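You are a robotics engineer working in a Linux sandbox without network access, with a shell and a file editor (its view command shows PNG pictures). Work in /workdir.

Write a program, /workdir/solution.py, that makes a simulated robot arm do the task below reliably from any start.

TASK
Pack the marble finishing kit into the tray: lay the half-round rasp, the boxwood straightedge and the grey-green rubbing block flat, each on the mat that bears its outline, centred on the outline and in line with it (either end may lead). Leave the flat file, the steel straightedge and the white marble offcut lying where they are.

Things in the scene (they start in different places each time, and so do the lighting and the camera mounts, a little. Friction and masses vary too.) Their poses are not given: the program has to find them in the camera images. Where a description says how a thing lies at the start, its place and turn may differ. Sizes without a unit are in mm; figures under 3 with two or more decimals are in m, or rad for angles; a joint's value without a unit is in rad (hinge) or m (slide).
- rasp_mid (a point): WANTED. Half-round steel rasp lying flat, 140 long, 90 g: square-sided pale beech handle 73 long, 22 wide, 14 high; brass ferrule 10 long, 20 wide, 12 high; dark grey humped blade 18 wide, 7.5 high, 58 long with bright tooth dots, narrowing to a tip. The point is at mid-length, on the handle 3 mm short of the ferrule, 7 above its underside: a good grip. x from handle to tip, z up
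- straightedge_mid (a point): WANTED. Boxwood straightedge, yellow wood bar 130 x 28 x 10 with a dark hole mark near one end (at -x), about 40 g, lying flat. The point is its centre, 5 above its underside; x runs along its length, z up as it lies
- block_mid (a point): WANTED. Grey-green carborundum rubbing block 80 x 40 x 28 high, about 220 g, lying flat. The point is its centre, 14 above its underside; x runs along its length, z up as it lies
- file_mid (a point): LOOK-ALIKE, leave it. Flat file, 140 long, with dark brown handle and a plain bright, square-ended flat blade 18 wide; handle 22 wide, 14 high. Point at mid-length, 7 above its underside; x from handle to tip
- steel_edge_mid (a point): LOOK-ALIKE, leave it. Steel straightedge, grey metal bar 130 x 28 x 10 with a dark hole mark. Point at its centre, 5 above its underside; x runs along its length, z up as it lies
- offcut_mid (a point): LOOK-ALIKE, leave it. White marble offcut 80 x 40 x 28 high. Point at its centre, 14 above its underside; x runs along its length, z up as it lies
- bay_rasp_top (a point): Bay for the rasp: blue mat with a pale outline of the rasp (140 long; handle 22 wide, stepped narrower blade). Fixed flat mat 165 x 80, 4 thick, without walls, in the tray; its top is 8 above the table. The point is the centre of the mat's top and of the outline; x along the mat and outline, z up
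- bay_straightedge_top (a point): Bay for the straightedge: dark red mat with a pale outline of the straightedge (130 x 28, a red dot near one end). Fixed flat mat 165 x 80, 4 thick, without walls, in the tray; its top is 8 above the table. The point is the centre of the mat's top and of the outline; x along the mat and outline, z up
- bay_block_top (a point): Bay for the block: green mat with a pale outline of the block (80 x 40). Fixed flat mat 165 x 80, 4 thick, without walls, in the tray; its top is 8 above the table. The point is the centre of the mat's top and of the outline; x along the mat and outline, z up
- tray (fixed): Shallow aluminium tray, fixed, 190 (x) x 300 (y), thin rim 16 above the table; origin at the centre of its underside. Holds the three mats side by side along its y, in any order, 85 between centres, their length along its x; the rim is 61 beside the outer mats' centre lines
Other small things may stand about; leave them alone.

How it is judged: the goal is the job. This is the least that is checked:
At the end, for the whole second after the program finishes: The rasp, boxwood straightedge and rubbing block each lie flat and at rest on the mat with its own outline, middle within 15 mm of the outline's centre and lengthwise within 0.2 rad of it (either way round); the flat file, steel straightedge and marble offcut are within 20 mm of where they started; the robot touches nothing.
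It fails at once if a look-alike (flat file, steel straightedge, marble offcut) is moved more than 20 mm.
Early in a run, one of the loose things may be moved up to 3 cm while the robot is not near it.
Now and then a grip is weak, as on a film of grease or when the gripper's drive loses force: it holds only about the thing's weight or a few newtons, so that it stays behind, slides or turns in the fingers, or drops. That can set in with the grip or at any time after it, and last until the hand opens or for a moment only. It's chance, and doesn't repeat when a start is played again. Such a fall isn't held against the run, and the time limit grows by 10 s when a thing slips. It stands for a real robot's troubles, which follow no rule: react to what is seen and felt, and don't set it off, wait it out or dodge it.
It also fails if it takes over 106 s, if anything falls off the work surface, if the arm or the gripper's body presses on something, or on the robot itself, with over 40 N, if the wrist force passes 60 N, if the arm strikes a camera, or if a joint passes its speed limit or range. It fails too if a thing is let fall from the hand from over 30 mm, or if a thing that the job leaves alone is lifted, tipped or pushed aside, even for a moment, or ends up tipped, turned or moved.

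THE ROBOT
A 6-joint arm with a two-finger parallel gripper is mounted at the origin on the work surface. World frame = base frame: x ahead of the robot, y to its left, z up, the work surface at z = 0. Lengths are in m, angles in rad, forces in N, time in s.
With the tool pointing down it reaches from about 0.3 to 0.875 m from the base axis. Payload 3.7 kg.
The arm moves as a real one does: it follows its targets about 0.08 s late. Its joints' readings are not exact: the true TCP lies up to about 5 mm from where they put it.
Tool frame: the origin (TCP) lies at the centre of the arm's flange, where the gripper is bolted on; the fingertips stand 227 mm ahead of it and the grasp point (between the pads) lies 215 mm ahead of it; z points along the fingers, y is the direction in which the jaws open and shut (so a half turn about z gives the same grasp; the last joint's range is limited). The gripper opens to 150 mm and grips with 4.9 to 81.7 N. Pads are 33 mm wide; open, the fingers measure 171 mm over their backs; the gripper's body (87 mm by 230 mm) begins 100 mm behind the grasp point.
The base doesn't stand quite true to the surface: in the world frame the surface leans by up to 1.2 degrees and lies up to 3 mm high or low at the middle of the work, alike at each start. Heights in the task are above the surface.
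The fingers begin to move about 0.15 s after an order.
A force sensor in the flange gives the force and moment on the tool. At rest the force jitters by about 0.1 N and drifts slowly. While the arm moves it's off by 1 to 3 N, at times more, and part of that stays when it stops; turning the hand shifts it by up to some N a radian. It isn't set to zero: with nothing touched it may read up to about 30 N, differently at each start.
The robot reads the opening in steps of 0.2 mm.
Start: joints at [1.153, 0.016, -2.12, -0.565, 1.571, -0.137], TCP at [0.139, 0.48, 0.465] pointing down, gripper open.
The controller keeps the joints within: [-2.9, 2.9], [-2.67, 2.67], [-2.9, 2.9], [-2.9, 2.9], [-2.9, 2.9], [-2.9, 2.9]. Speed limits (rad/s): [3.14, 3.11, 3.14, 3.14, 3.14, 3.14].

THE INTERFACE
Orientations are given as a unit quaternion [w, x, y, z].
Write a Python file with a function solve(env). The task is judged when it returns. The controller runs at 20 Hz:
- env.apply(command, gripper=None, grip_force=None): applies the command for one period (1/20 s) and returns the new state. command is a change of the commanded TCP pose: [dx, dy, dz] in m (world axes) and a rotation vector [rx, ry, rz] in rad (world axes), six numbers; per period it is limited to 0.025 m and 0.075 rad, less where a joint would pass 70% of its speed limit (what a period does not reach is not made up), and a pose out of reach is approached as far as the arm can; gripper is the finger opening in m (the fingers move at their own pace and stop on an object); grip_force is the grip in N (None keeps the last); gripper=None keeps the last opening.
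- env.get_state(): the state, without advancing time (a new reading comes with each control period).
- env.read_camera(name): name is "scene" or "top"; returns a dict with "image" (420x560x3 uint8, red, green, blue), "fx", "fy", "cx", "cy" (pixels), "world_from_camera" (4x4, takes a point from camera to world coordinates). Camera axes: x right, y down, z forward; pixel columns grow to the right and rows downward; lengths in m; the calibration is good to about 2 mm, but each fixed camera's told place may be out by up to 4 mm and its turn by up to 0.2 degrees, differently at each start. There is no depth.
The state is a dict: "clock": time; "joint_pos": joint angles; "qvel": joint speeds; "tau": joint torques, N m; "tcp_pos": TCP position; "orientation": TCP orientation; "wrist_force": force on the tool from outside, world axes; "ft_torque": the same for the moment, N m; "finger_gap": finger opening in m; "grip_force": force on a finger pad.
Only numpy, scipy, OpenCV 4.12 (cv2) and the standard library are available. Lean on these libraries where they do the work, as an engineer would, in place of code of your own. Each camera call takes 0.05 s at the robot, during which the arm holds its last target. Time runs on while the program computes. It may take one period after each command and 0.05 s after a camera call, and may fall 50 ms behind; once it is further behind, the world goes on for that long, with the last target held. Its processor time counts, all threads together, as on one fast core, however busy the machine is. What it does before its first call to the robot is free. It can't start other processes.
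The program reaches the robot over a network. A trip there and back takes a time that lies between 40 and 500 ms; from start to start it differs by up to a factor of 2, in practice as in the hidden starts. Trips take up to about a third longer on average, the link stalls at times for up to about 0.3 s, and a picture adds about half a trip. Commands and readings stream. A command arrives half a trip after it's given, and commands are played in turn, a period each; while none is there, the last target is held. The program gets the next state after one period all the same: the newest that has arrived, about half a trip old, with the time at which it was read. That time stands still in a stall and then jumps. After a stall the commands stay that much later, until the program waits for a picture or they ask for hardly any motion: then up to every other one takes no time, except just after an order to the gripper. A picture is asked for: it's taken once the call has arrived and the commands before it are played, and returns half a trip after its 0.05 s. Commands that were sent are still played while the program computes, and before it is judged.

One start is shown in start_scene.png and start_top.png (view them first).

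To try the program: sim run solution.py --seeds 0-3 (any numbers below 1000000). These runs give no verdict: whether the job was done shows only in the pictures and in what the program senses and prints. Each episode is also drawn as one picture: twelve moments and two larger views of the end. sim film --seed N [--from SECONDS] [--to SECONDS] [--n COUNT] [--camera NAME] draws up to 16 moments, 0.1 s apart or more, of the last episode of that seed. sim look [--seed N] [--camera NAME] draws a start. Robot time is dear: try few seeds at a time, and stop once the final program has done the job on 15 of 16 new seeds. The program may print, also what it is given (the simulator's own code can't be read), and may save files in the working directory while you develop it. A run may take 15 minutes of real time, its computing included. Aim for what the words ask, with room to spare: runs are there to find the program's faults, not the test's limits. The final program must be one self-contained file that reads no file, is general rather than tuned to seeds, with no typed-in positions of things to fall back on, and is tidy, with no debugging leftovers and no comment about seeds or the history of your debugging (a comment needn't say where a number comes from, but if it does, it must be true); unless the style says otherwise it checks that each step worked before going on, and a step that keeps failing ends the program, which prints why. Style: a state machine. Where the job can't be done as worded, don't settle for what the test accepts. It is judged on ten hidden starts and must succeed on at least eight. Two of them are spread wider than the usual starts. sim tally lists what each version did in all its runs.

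View /workdir/start_scene.png

View /workdir/start_top.png

```bash
cd /workdir; ls -la; sim --help; sim run --help; sim look --help; sim film --help; nproc; python3 -V
```

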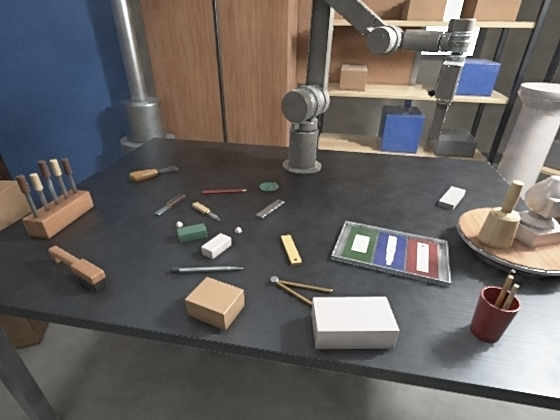

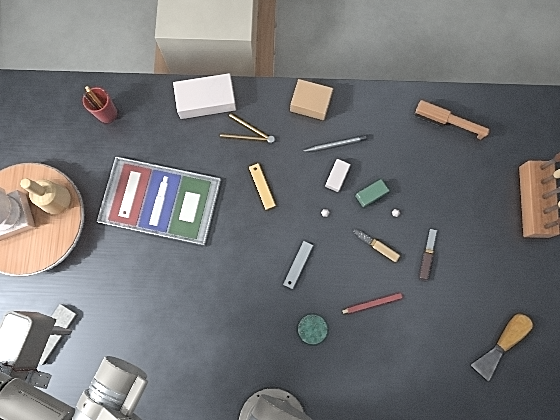

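```text
total 680
drwxr-xr-x  3 agent agent   4096 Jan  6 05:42 .
drwxr-xr-x 23 root  root    4096 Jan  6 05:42 ..
drwxr-xr-x  2 agent agent   4096 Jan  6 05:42 pics
-rw-r--r--  1 agent agent 324477 Jan  1  1970 start_scene.png
-rw-r--r--  1 agent agent 355462 Jan  1  1970 start_top.png
usage: sim [-h] {run,look,film,tally} ...

positional arguments:
  {run,look,film,tally}

options:
  -h, --help            show this help message and exit
usage: sim run [-h] [--seeds SEEDS] [--film] program

positional arguments:
  program

options:
  -h, --help     show this help message and exit
  --seeds SEEDS
  --film
usage: sim look [-h] [--seed SEED] [--camera CAMERA]

options:
  -h, --help       show this help message and exit
  --seed SEED
  --camera CAMERA
usage: sim film [-h] [--seed SEED] [--from START] [--to STOP] [--n N]
                [--camera CAMERA]

options:
  -h, --help       show this help message and exit
  --seed SEED
  --from START
  --to STOP
  --n N
  --camera CAMERA
4
Python 3.13.15
```

```bash
cd /workdir; ls pics; sim tally; for s in 1 2; do sim look --seed $s --camera top; done; sim look --seed 3; ls -la pics
```

```text
no runs yet
picture: /workdir/pics/look_1.png
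picture: /workdir/pics/look_2.png
picture: /workdir/pics/look_3.png
total 1020
drwxr-xr-x 2 agent agent   4096 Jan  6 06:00 .
drwxr-xr-x 3 agent agent   4096 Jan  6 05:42 ..
-rw-r--r-- 1 agent agent 347729 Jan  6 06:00 look_1.png
-rw-r--r-- 1 agent agent 360616 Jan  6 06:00 look_2.png
-rw-r--r-- 1 agent agent 322492 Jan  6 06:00 look_3.png
```

```bash
cd /workdir; mkdir -p data; cat > probe.py <<'E'
import pickle, numpy as np, time
def solve(env):
    s=env.get_state(); print(s)
    d={'s':s}
    for n in ('top','scene'):
        c=env.read_camera(n); d[n]=c
        print(n,{k:v for k,v in c.items() if k!='image'}, env.get_state()['clock'])
    d['top2']=env.read_camera('top')
    pickle.dump(d,open('data/p_%d.pkl'%(time.time()*1000),'wb'))
E
time sim run probe.py --seeds 0-3; ls data pics
```

```bash
cd /workdir; time (for s in $(seq 0 11); do sim look --seed $s --camera top >/dev/null; cp pics/look_$s.png data/top_$s.png; done); python3 -c "
import cv2,numpy as np
im=[cv2.imread(f'data/top_{s}.png') for s in range(12)]
cv2.imwrite('m.png',np.vstack([np.hstack(im[i*3:i*3+3]) for i in range(4)]))"
```

View /workdir/m.png

```text
seed 0: ran (1.79 s)
  peaks (forces smoothed over 0.04 s; joint_speed as a share of its limit): {'wrist_N': 0.01, 'joint_speed': 0.0}
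  printed:
    {'clock': 0.0, 'joint_pos': array([ 1.15319766,  0.01641141, -2.12046104, -0.56427839,  1.570804  ,
           -0.13680375]), 'qvel': array([ 0.00106161, -0.0004961 , -0.00185295, -0.00015772, -0.00165887,
           -0.00032405]), 'tau': array([ 6.21123750e-02, -1.75997434e+01,  1.66511007e+01, -4.77406444e+00,
           -1.67734676e-02,  1.12186090e-02]), 'tcp_pos': array([0.13847586, 0.48028206, 0.46466038]), 'orientation': array([ 4.34038228e-04,  7.99099021e-01,  6.01198758e-01, -7.87137529e-04]), 'wrist_force': array([ 2.50162114,  4.16335793, -6.93249471]), 'ft_torque': array([ 0.10558322, -0.14180408, -0.04560741]), 'grip_force': 0.0, 'finger_gap': 0.149919}
    top {'fx': 529.289228687985, 'fy': 529.289228687985, 'cx': 278.6565006552674, 'cy': 214.4821546323898, 'world_from_camera': array([[-0.00583386, -0.97931027,  0.2022804 ,  0.24528688],
           [-0.99987508,  0.0086842 ,  0.01320641, -0.04412769],
           [-0.01468982, -0.20217809, -0.9792386 ,  1.41331619],
           [ 0.        ,  0.        ,  0.        ,  1.        ]])} 0.1167
    scene {'fx': 329.5481275127953, 'fy': 329.5481275127953, 'cx': 280.79352902088556, 'cy': 213.1675858954543, 'world_from_camera': array([[-0.21624922,  0.52718198, -0.82177578,  1.36228325],
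           [ 0.97612185,  0.13445775, -0.17060844,  0.16537222],
           [ 0.02055243, -0.83904724, -0.54367023,  0.59590198],
           [ 0.        ,  0.        ,  0.        ,  1.        ]])} 0.2667
seed 1: ran (1.65 s)
  peaks (forces smoothed over 0.04 s; joint_speed as a share of its limit): {'wrist_N': 0.01, 'joint_speed': 0.0}
  printed:
    {'clock': 0.0, 'joint_pos': array([ 1.15319921,  0.01641283, -2.1204632 , -0.56427993,  1.57080444,
           -0.13679966]), 'qvel': array([-0.00032971,  0.00048468, -0.0015562 ,  0.00059591,  0.00221274,
            0.00143148]), 'tau': array([ 6.81467052e-02, -1.76362329e+01,  1.66648732e+01, -4.76993196e+00,
            1.39761361e-02,  2.60010676e-02]), 'tcp_pos': array([0.13847504, 0.48028216, 0.46465895]), 'orientation': array([ 4.34344497e-04,  7.99099785e-01,  6.01197741e-01, -7.88130844e-04]), 'wrist_force': array([ 0.44186246, -4.42875417, -1.80004077]), 'ft_torque': array([-0.0337736 ,  0.02336394, -0.041527  ]), 'grip_force': 0.0, 'finger_gap': 0.149919}
    top {'fx': 529.289228687985, 'fy': 529.289228687985, 'cx': 278.6565006552674, 'cy': 214.4821546323898, 'world_from_camera': array([[-0.0374208 , -0.97731756,  0.2084468 ,  0.2301583 ],
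           [-0.99901154,  0.04159523,  0.01567754, -0.03466831],
           [-0.02399233, -0.20765409, -0.97790805,  1.43605186],
           [ 0.        ,  0.        ,  0.        ,  1.        ]])} 0.1
    scene {'fx': 329.5481275127953, 'fy': 329.5481275127953, 'cx': 280.79352902088556, 'cy': 213.1675858954543, 'world_from_camera': array([[-0.18173668,  0.51040342, -0.84051183,  1.36436657],
           [ 0.98309505,  0.11366241, -0.14354437,  0.14395243],
           [ 0.02226906, -0.85239029, -0.5224317 ,  0.55910864],
           [ 0.        ,  0.        ,  0.        ,  1.        ]])} 0.2167
seed 2: ran (1.68 s)
  peaks (forces smoothed over 0.04 s; joint_speed as a share of its limit): {'wrist_N': 0.01, 'joint_speed': 0.0}
  printed:
    {'clock': 0.0, 'joint_pos': array([ 1.15320129,  0.01641288, -2.1204622 , -0.56427854,  1.57080276,
           -0.13679842]), 'qvel': array([-0.00058061, -0.00077149,  0.00144133,  0.00140557,  0.00123785,
           -0.00180346]), 'tau': array([ 6.22123400e-02, -1.76607616e+01,  1.66500133e+01, -4.77461918e+00,
           -1.42485126e-02, -1.99566561e-02]), 'tcp_pos': array([0.13847419, 0.48028256, 0.46465911]), 'orientation': array([ 4.35190653e-04,  7.99099532e-01,  6.01198077e-01, -7.87918930e-04]), 'wrist_force': array([-0.19280411, -1.30967293, -6.07161903]), 'ft_torque': array([ 0.04574604,  0.08626361, -0.0181383 ]), 'grip_force': 0.0, 'finger_gap': 0.149919}
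    top {'fx': 529.289228687985, 'fy': 529.289228687985, 'cx': 278.6565006552674, 'cy': 214.4821546323898, 'world_from_camera': array([[-0.08815691, -0.97483279,  0.20476667,  0.2398207 ],
           [-0.9960179 ,  0.08900975, -0.00506055, -0.01680763],
           [-0.01329304, -0.20439739, -0.97879773,  1.43945006],
           [ 0.        ,  0.        ,  0.        ,  1.        ]])} 0.1
    scene {'fx': 329.5481275127953, 'fy': 329.5481275127953, 'cx': 280.79352902088556, 'cy': 213.1675858954543, 'world_from_camera': array([[-0.22022552,  0.52263763, -0.82362044,  1.38228401],
           [ 0.97542467,  0.11203001, -0.18972611,  0.17010978],
           [-0.0068878 , -0.84516222, -0.53446551,  0.58381204],
           [ 0.        ,  0.        ,  0.        ,  1.        ]])} 0.225
seed 3: ran (1.67 s)
  peaks (forces smoothed over 0.04 s; joint_speed as a share of its limit): {'wrist_N': 0.01, 'joint_speed': 0.0}
  printed:
    {'clock': 0.0, 'joint_pos': array([ 1.15319979,  0.0164126 , -2.12046375, -0.56427871,  1.57080652,
           -0.13680048]), 'qvel': array([-0.00091195,  0.00113527,  0.00038207,  0.00180607, -0.00037873,
           -0.00133098]), 'tau': array([ 3.89222810e-02, -1.77019722e+01,  1.66437443e+01, -4.74340031e+00,
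           -1.11737013e-03, -3.90262351e-03]), 'tcp_pos': array([0.13847457, 0.48028207, 0.46465854]), 'orientation': array([ 4.33811166e-04,  7.99099365e-01,  6.01198298e-01, -7.89311169e-04]), 'wrist_force': array([2.10489138, 0.29956469, 0.79821769]), 'ft_torque': array([-0.00114457, -0.02834459, -0.00591125]), 'grip_force': 0.0, 'finger_gap': 0.149919}
    top {'fx': 529.289228687985, 'fy': 529.289228687985, 'cx': 278.6565006552674, 'cy': 214.4821546323898, 'world_from_camera': array([[ 0.02304984, -0.98328795,  0.18059213,  0.25307794],
           [-0.99952369, -0.01895807,  0.02435112, -0.03374976],
           [-0.02052049, -0.18106741, -0.98325658,  1.44057118],
           [ 0.        ,  0.        ,  0.        ,  1.        ]])} 0.1
    scene {'fx': 329.5481275127953, 'fy': 329.5481275127953, 'cx': 280.79352902088556, 'cy': 213.1675858954543, 'world_from_camera': array([[-0.20958681,  0.52415955, -0.82542725,  1.38085283],
           [ 0.97775577,  0.11941608, -0.1724339 ,  0.15420155],
           [ 0.00818641, -0.84320612, -0.53752806,  0.5846851 ],
           [ 0.        ,  0.        ,  0.        ,  1.        ]])} 0.225
4 run
data:
p_1799215325703.pkl
p_1799215325705.pkl
p_1799215325708.pkl
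p_1799215326379.pkl

pics:
look_1.png
look_2.png
look_3.png

real	0m3.821s
user	0m0.027s
sys	0m0.013s
```

```text
cp: cannot stat 'pics/look_0.png': No such file or directory

real	0m15.042s
user	0m0.374s
sys	0m0.119s
[ WARN:0@0.023] global loadsave.cpp:275 findDecoder imread_('data/top_0.png'): can't open/read file: check file path/integrity
Traceback (most recent call last):
  File "<string>", line 4, in <module>
    cv2.imwrite('m.png',np.vstack([np.hstack(im[i*3:i*3+3]) for i in range(4)]))
                                   ~~~~~~~~~^^^^^^^^^^^^^^^
ValueError: all the input arrays must have same number of dimensions, but the array at index 0 has 1 dimension(s) and the array at index 1 has 3 dimension(s)
```

```text
The path /workdir/m.png does not exist. Please provide a valid path.
```

```bash
cd /workdir; ls pics; cp start_top.png data/top_0.png; python3 -c "
import cv2,numpy as np
im=[cv2.imread(f'data/top_{s}.png') for s in range(12)]
cv2.imwrite('m.png',np.vstack([np.hstack(im[i*3:i*3+3]) for i in range(4)]))"
```

View /workdir/m.png

```text
look_1.png
look_10.png
look_11.png
look_12.png
look_13.png
look_14.png
look_15.png
look_2.png
look_3.png
look_4.png
look_5.png
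look_6.png
look_7.png
look_8.png
look_9.png
```

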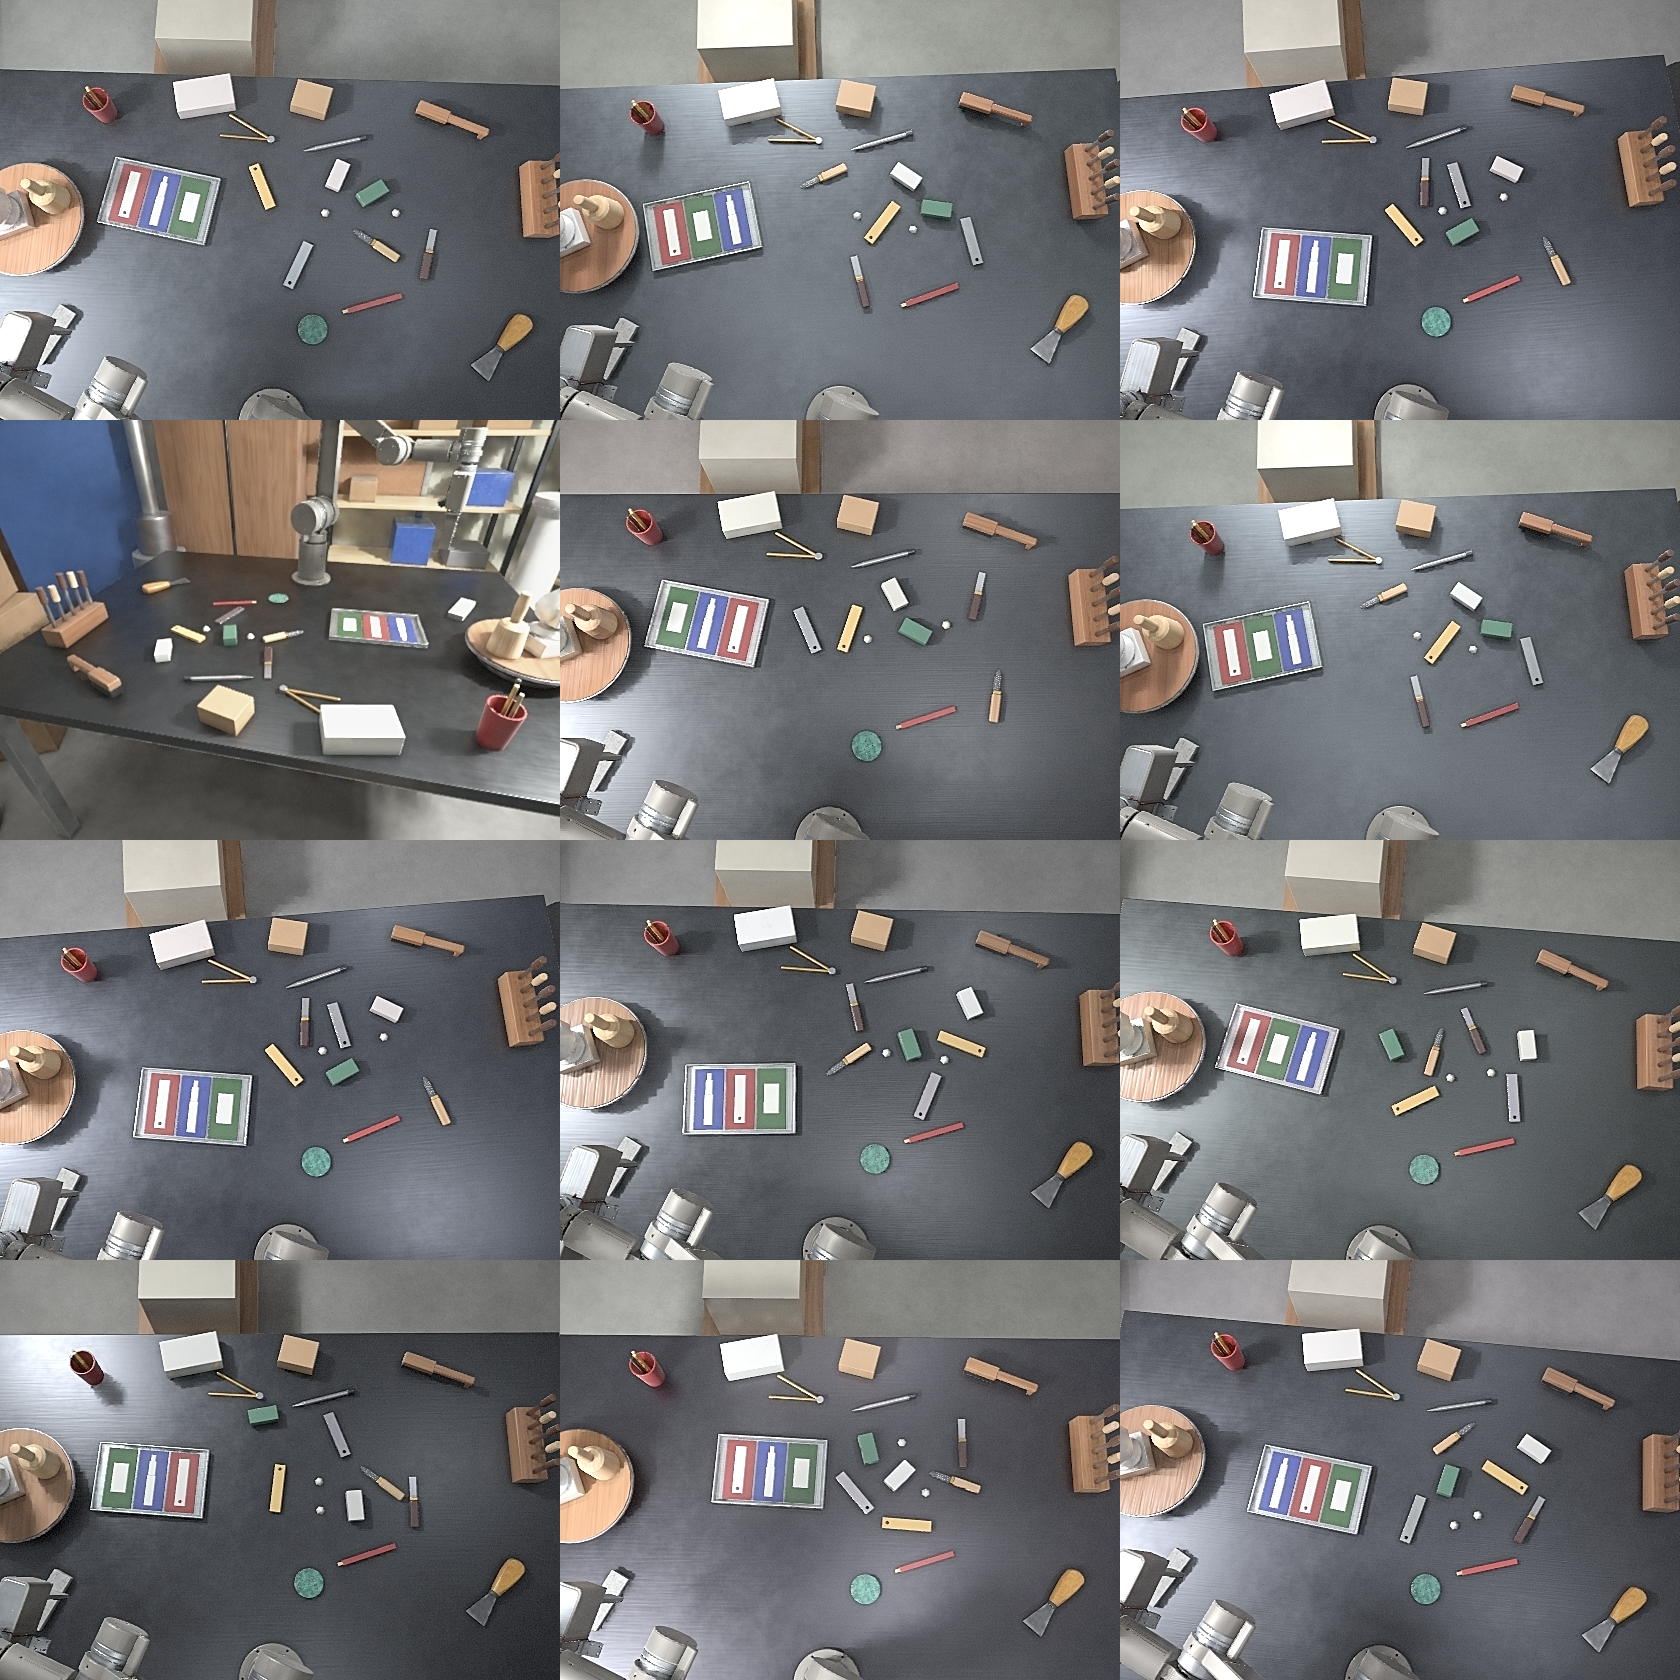

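```bash
cd /workdir; rm data/top_*; sim run probe.py --seeds 4-19 | grep -E "^seed|\]\)\} " | awk '{printf "%s ", $NF} NR%3==0{print ""}'; cat > z.py <<'E'
import pickle,glob,cv2,numpy as np
fs=sorted(glob.glob('data/p_*.pkl')); print(len(fs))
def ortho(c,z,x0=.25,x1=.9,y0=-.55,y1=.55,res=.001):
    X,Y=np.meshgrid(np.arange(x1,x0,-res),np.arange(y1,y0,-res),indexing='ij')
    P=np.stack([X,Y,np.full_like(X,z),np.ones_like(X)],-1)@np.linalg.inv(c['world_from_camera']).T
    return cv2.remap(c['image'][...,::-1].copy(),(c['fx']*P[...,0]/P[...,2]+c['cx']).astype('f'),(c['fy']*P[...,1]/P[...,2]+c['cy']).astype('f'),cv2.INTER_CUBIC)
d=pickle.load(open(fs[0],'rb'))
cv2.imwrite('m.png',np.vstack([ortho(d['top'],.008,res=.0008),ortho(d['scene'],.008,res=.0008)]))
print(np.std(d['top']['image'].astype(float)-d['top2']['image']))
E
python3 z.py
```

View /workdir/m.png

```text
s) 0.1083 0.25 
s) 0.0917 0.2083 
s) 0.0917 0.2167 
s) 0.1167 0.2583 
s) 0.1083 0.2333 
s) 0.1 0.2167 
s) 0.0917 0.2083 
s) 0.1083 0.2333 
s) 0.0917 0.2167 
s) 0.1 0.2333 
s) 0.1 0.225 
s) 0.1083 0.2167 
s) 0.1 0.2083 
s) 0.1 0.2167 
s) 0.1167 0.2583 
s) 0.1083 0.25 
20
3.9503625637301494
```

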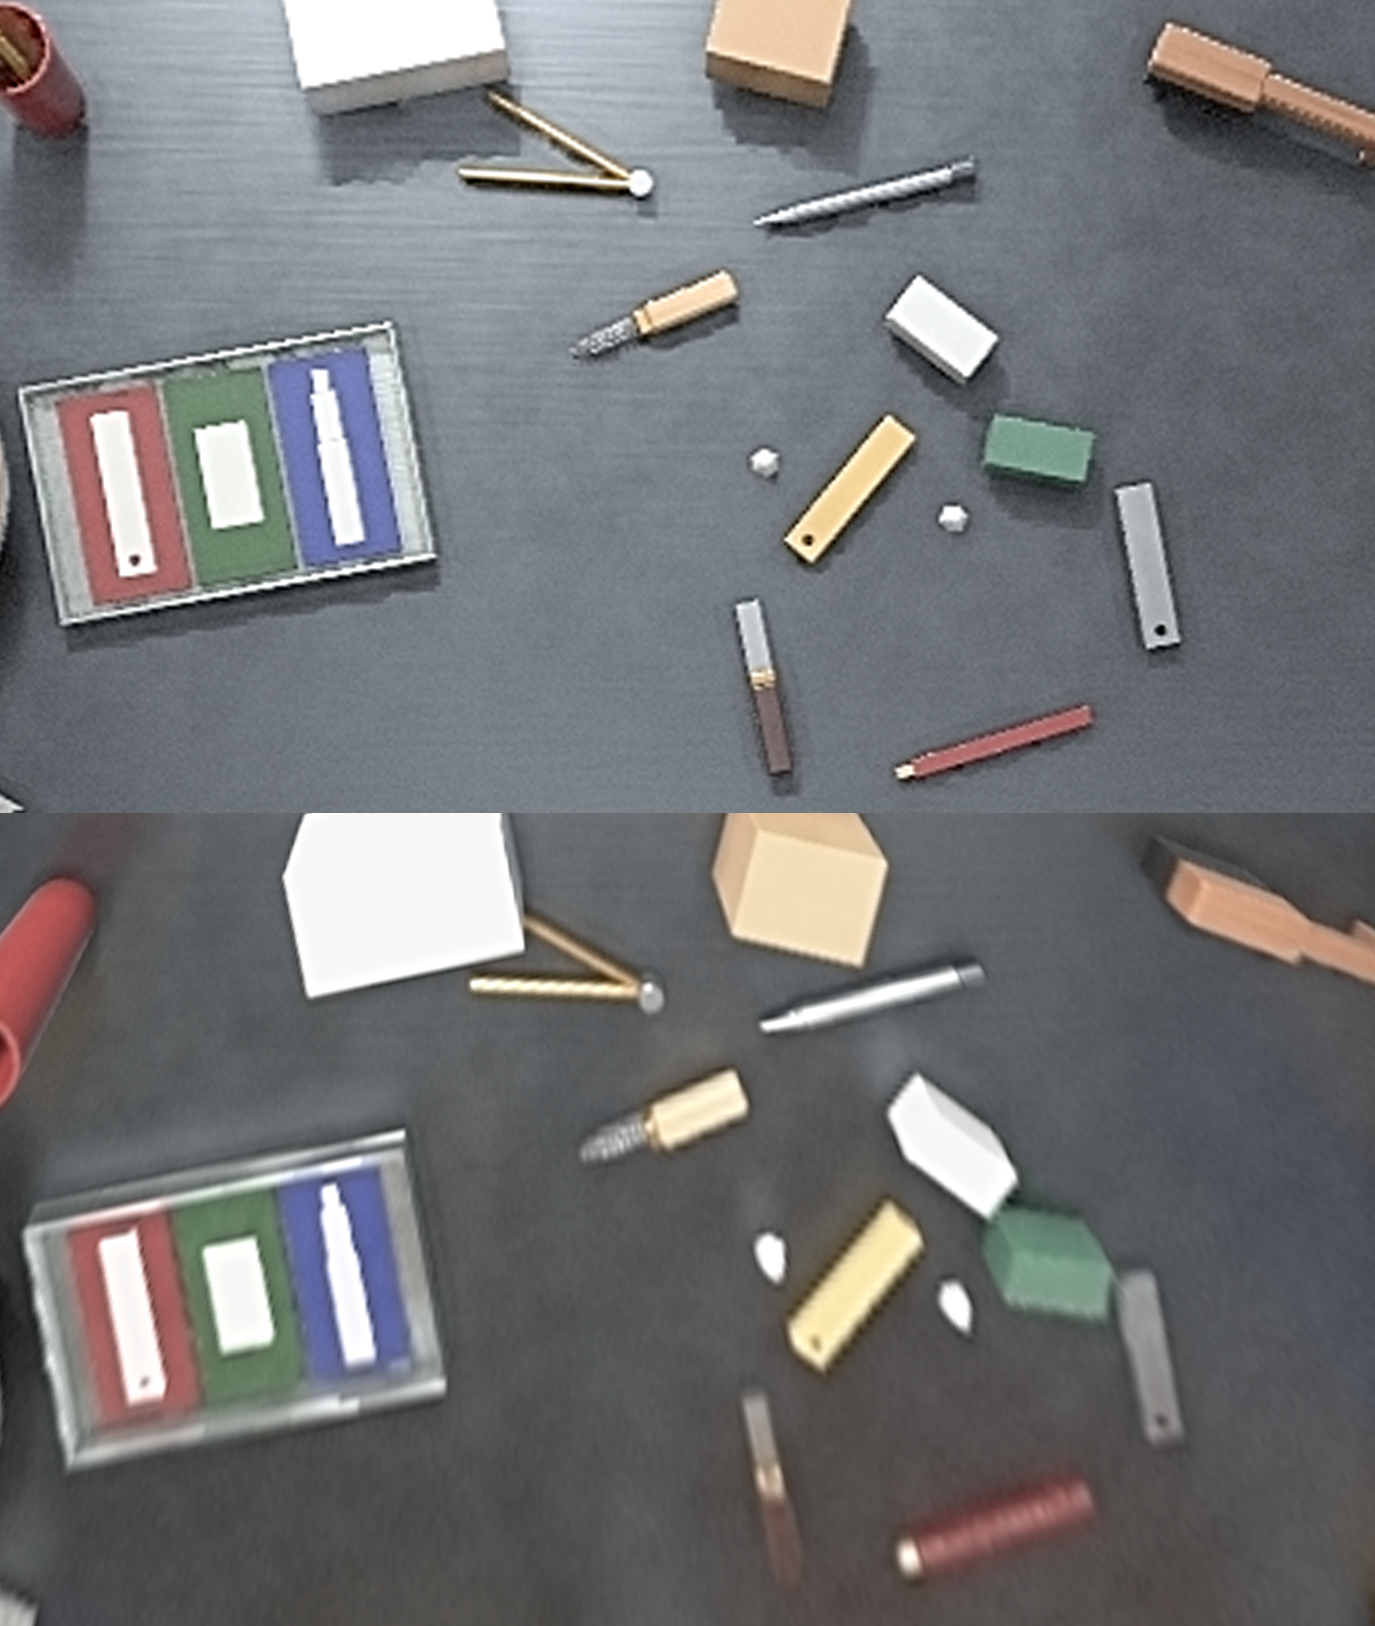

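```bash
cd /workdir; cat > c.py <<'E'
from z import *
for f in fs:
    d=pickle.load(open(f,'rb')); im=ortho(d['top'],.008,x0=.2,x1=.82,res=.002)
    hsv=cv2.cvtColor(cv2.GaussianBlur(im,(0,0),1).astype('f')/255,cv2.COLOR_BGR2HSV)
    H,S,V=cv2.split(hsv); out=[]
    for nm,lo,hi,s in (('Y',15,65,.2),('G',90,180,.25),('B',215,260,.4),('R',335,375,.35)):
        m=(((H-lo)%360<hi-lo)&(S>s)).astype('uint8'); m=cv2.morphologyEx(m,cv2.MORPH_OPEN,np.ones((3,3)))
        n,l,st,_=cv2.connectedComponentsWithStats(m)
        for i in range(1,n):
            if st[i,4]>330:
                r=cv2.minAreaRect(cv2.findNonZero((l==i).astype('uint8')))
                h=np.median(hsv[l==i],0)
                out.append('%s%dx%d(%d,%.2f,%.2f)'%(nm,max(r[1])*2,min(r[1])*2,*h))
    print(*sorted(out))
E
python3 c.py
cat > probe2.py <<'E'
import pickle, numpy as np, time
from scipy.spatial.transform import Rotation as R
def solve(env):
    s=env.get_state(); P=s['tcp_pos'].copy(); Y=[1.29]; pics=[]
    def mv(p,yaw,T,g=None):
        nonlocal P,s
        n=int(T*20); u=np.linspace(0,1,n+1); u=np.diff(u*u*(3-2*u)); d=np.array(p)-P
        for k in u: s=env.apply([*(d*k),0,0,(yaw-Y[0])*k],g)
        P=np.array(p,float); Y[0]=yaw
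        for i in range(8):
            s=env.apply(np.zeros(6)); print(np.round((s['tcp_pos']-P)*1e3,1),end='')
        print(s['joint_pos'].round(2),s['wrist_force'].round(1),s['finger_gap'])
    def pic(): pics.append([env.read_camera(n) for n in('top','scene')])
    def touch():
        nonlocal P,s
        f0=s['wrist_force'][2]
        for i in range(90):
            s=env.apply([0,0,-.0005,0,0,0]); P[2]-=.0005
            if i%5==0 or s['wrist_force'][2]-f0>1: print(round(s['clock'],2),round((P[2]-.227)*1e3,1),round((s['tcp_pos'][2]-.227)*1e3,2),round(s['wrist_force'][2]-f0,2))
            if s['wrist_force'][2]-f0>3: break
        for i in range(6):
            s=env.apply(np.zeros(6));print(' h',round((P[2]-.227)*1e3,1),round((s['tcp_pos'][2]-.227)*1e3,2),round(s['wrist_force'][2]-f0,2))
    mv([.55,.3,.33],0,1.8,.06); pic()
    mv([.4,.08,.28],0,1.2); pic()
    mv([.4,.08,.243],0,.6); touch(); pic()
    mv([.4,.08,.3],0,.6)
    for i in range(20):
        s=env.apply(np.zeros(6),0.,30); print(round(s['finger_gap']*1e3,1),round(s['grip_force'],1),end='; ')
    mv([.62,-.45,.29],1,1.8,.06); pic()
    mv([.62,-.45,.243],1,.6); touch()
    mv([.62,-.45,.3],1,.6)
    mv([.58,-.02,.28],.3,1.5); pic()
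    pickle.dump(pics,open('data/arm.pkl','wb'))
E
sim run probe2.py --seeds 0; python3 -c "
import pickle,cv2,numpy as np
p=pickle.load(open('data/arm.pkl','rb'))
cv2.imwrite('m.png',np.vstack([np.hstack([c['image'][...,::-1] for c in q]) for q in p]))"
```

View /workdir/m.png

```text
20
3.9503625637301494
R154x70(0,0.38,0.68) Y137x36(40,0.31,0.95) Y140x39(21,0.35,0.51) Y77x25(33,0.25,0.91)
B152x21(231,0.41,0.72) G66x64(168,0.31,0.64) R141x19(357,0.39,0.73) R151x20(358,0.36,0.73) Y113x52(34,0.31,0.37) Y140x39(39,0.32,0.95) Y86x30(30,0.26,0.83)
R139x15(359,0.38,0.71) R146x19(0,0.36,0.71) R152x38(0,0.38,0.69) Y127x66(38,0.28,0.37) Y139x39(39,0.31,0.87) Y86x28(23,0.30,0.57) Y88x25(32,0.26,0.88)
B95x20(231,0.42,0.76) G63x63(166,0.29,0.58) R157x72(359,0.38,0.73) Y125x26(38,0.29,0.38) Y140x39(39,0.32,0.96) Y78x36(23,0.32,0.69) Y85x29(27,0.26,0.82)
G66x64(166,0.30,0.55) R135x20(358,0.38,0.57) R82x64(358,0.36,0.61) Y118x44(24,0.33,0.41) Y121x67(38,0.27,0.39) Y140x39(39,0.33,0.85) Y88x28(34,0.24,0.74)
B115x19(231,0.42,0.74) B95x20(231,0.41,0.74) R116x15(0,0.37,0.68) R141x18(0,0.39,0.74) Y127x70(40,0.28,0.41) Y131x39(23,0.31,0.62) Y139x38(39,0.31,0.93) Y86x31(31,0.27,0.83)
G48x38(167,0.26,0.75) R150x18(358,0.36,0.78) R58x34(357,0.45,0.59) Y112x38(24,0.34,0.70) Y138x36(38,0.29,0.92) Y79x27(30,0.25,0.82)
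G62x60(168,0.28,0.59) R139x18(357,0.39,0.73) R155x69(358,0.37,0.72) Y124x25(37,0.26,0.45) Y139x40(38,0.32,0.90) Y80x29(29,0.28,0.87) Y80x34(22,0.30,0.63)
B155x23(231,0.42,0.73) G62x59(164,0.28,0.55) R148x28(0,0.36,0.76) R152x27(0,0.37,0.76) Y109x37(24,0.30,0.66) Y126x25(39,0.29,0.35) Y142x40(40,0.33,0.96) Y76x29(30,0.25,0.92)
G52x48(166,0.27,0.58) Y118x42(22,0.32,0.62) Y122x28(37,0.27,0.40) Y138x39(38,0.32,0.86) Y78x26(32,0.24,0.89)
B129x19(231,0.41,0.73) G60x58(163,0.27,0.63) R141x18(357,0.38,0.69) R157x71(0,0.40,0.66) Y125x55(36,0.27,0.46) Y129x40(25,0.34,0.57) Y139x39(38,0.32,0.92) Y88x29(30,0.29,0.87)
B102x17(232,0.41,0.64) G62x58(164,0.29,0.60) R127x68(0,0.37,0.69) R141x20(357,0.40,0.62) Y125x61(35,0.27,0.40) Y140x38(37,0.33,0.87) Y89x32(28,0.25,0.81)
G64x64(167,0.29,0.58) R141x20(357,0.40,0.60) Y120x35(23,0.32,0.52) Y139x41(38,0.33,0.84) Y76x26(33,0.23,0.87) Y89x36(37,0.29,0.40)
G60x58(167,0.28,0.60) R136x16(357,0.38,0.68) Y138x36(38,0.30,0.84) Y80x27(31,0.25,0.81)
B145x16(231,0.41,0.73) G62x59(167,0.28,0.66) R141x20(358,0.40,0.74) R152x67(359,0.37,0.73) Y106x38(23,0.36,0.50) Y131x38(39,0.32,0.94) Y79x24(31,0.25,0.85)
G60x56(165,0.27,0.57) R139x19(357,0.39,0.65) Y118x44(23,0.36,0.40) Y141x41(38,0.34,0.85) Y87x24(32,0.25,0.77)
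G65x62(166,0.30,0.56) R141x21(357,0.40,0.56) Y106x34(22,0.40,0.49) Y140x40(38,0.32,0.89) Y79x28(34,0.25,0.81)
G58x58(168,0.28,0.58) Y137x38(23,0.28,0.63) Y140x38(38,0.31,0.92)
G60x60(166,0.28,0.59) R153x69(0,0.37,0.62) Y109x66(37,0.27,0.43) Y113x37(24,0.33,0.53) Y139x37(39,0.31,0.82)
G60x60(167,0.27,0.62) R135x14(358,0.38,0.67) Y112x44(24,0.32,0.64) Y125x31(37,0.26,0.45) Y140x39(39,0.33,0.89) Y86x31(29,0.26,0.80)
seed 0: ran (20.55 s)
  peaks (forces smoothed over 0.04 s; joint_speed as a share of its limit): {'wrist_N': 37.7, 'joint_speed': 0.47}
  printed:
    [-5.9  1.7  1.8][-2.3  0.4  0.9][-0.4 -0.2  0.5][ 0.1 -0.3  0.6][ 0.1 -0.3  0.6][ 0.  -0.3  0.5][ 0.  -0.3  0.4][-0.  -0.2  0.4][ 0.39  0.52 -1.95 -0.9   1.57  0.39] [ 5.9  0.9 -7.9] 0.060003
    [2.9 5.2 2.3][0.7 1.8 1.4][-0.2  0.4  1. ][-0.1  0.2  1. ][-0.   0.2  1.1][0.1 0.2 1.2][0.1 0.2 1.2][0.1 0.2 1.1][ 0.03  0.41 -2.66 -1.49  1.57  0.03] [ 5.7  0.8 -6.9] 0.060003
    [0.2 0.2 2.8][0.2 0.2 0.4][ 0.1  0.2 -0.6][ 0.1  0.2 -0.4][ 0.2  0.2 -0. ][0.2 0.2 0.3][0.2 0.2 0.7][0.2 0.2 0.9][ 0.03  0.6  -2.68 -1.71  1.57  0.03] [ 5.7  0.1 -7.1] 0.060003
    5.47 15.5 16.93 0.04
    5.72 13.0 16.22 0.3
    5.97 10.5 12.85 0.31
    6.22 8.0 10.25 -0.37
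    6.47 5.5 7.73 0.44
    6.72 3.0 5.23 0.23
    6.97 0.5 2.73 0.33
    7.08 -0.5 1.79 10.11
     h -0.5 1.74 22.89
     h -0.5 1.7 31.36
     h -0.5 1.69 36.04
     h -0.5 1.7 34.6
     h -0.5 1.7 34.42
     h -0.5 1.7 34.25
    [-0.3  0.2 -4.7][-0.2  0.2  0.1][-0.2  0.2  2.3][-0.2  0.2  2.2][-0.3  0.2  1.2][-0.3  0.2  0.4][-0.2  0.2 -0.1][-0.2  0.2 -0.3][ 0.03  0.31 -2.64 -1.37  1.57  0.03] [ 5.8  0.3 -7.2] 0.060003
    60.0 0.0; 60.0 0.0; 60.0 0.0; 60.0 0.0; 58.8 0.0; 52.9 0.0; 45.0 0.0; 36.5 0.0; 27.8 0.0; 18.9 0.0; 10.1 0.0; 3.5 0.0; 1.2 0.0; 0.5 0.0; 0.5 0.0; 0.5 0.0; 0.5 0.0; 0.5 0.0; 0.5 0.0; 0.5 0.0; [-2.2  4.9  2. ][-0.8  1.3  1.8][-0.1 -0.2  1.6][-0.1 -0.2  1.3][-0.2 -0.2  1. ][-0.3 -0.1  0.8][-0.3 -0.1  0.7][-0.3 -0.1  0.7][-0.72  0.82 -1.47 -0.72  1.57 -1.72] [ 4.2  3.9 -7.3] 0.060003
    [-0.1  0.3  3.3][-0.1  0.3  0.1][-0.1  0.3 -0.9][-0.1  0.2 -0.7][-0.   0.2 -0.6][-0.   0.2 -0.5][-0.   0.2 -0.3][-0.   0.2 -0. ][-0.72  0.9  -1.48 -0.82  1.57 -1.72] [ 3.7  3.5 -6.9] 0.060003
    13.26 15.5 16.2 -0.25
    13.5 13.0 16.74 -0.03
    13.76 10.5 13.26 -0.52
    14.01 8.0 10.48 0.2
    14.26 5.5 7.9 -0.01
    14.51 3.0 5.26 0.46
    14.76 0.5 2.74 -0.54
    15.01 -2.0 0.23 -0.15
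    15.26 -4.5 -2.27 0.12
    15.51 -7.0 -4.78 -0.21
    15.71 -9.0 -6.59 10.59
     h -9.0 -6.6 12.94
     h -9.0 -6.63 18.01
     h -9.0 -6.64 20.09
     h -9.0 -6.63 20.04
     h -9.0 -6.63 20.07
     h -9.0 -6.63 20.05
    [ -0.    0.2 -11.2][-0.1  0.3 -6. ][ 0.   0.2 -1.2][0.1 0.1 1.5][0.2 0.1 1.8][0.1 0.1 1.6][0.1 0.1 1.4][0.1 0.1 1.3][-0.72  0.81 -1.46 -0.7   1.57 -1.72] [ 4.1  3.2 -7.3] 0.060003
    [ 0.2 -5.  -0.3][-0.2 -0.8 -0.5][-0.3  0.9 -0.4][-0.2  1.  -0.2][-0.2  0.9 -0.1][-0.2  0.7 -0. ][-0.2  0.4  0.1][-0.2  0.2  0.2][-0.15  0.57 -2.13 -1.12  1.57 -0.45] [ 5.9  1.3 -7.6] 0.060003
seed 0 drawn, picture: /workdir/pics/film_21_0.png
1 run
```

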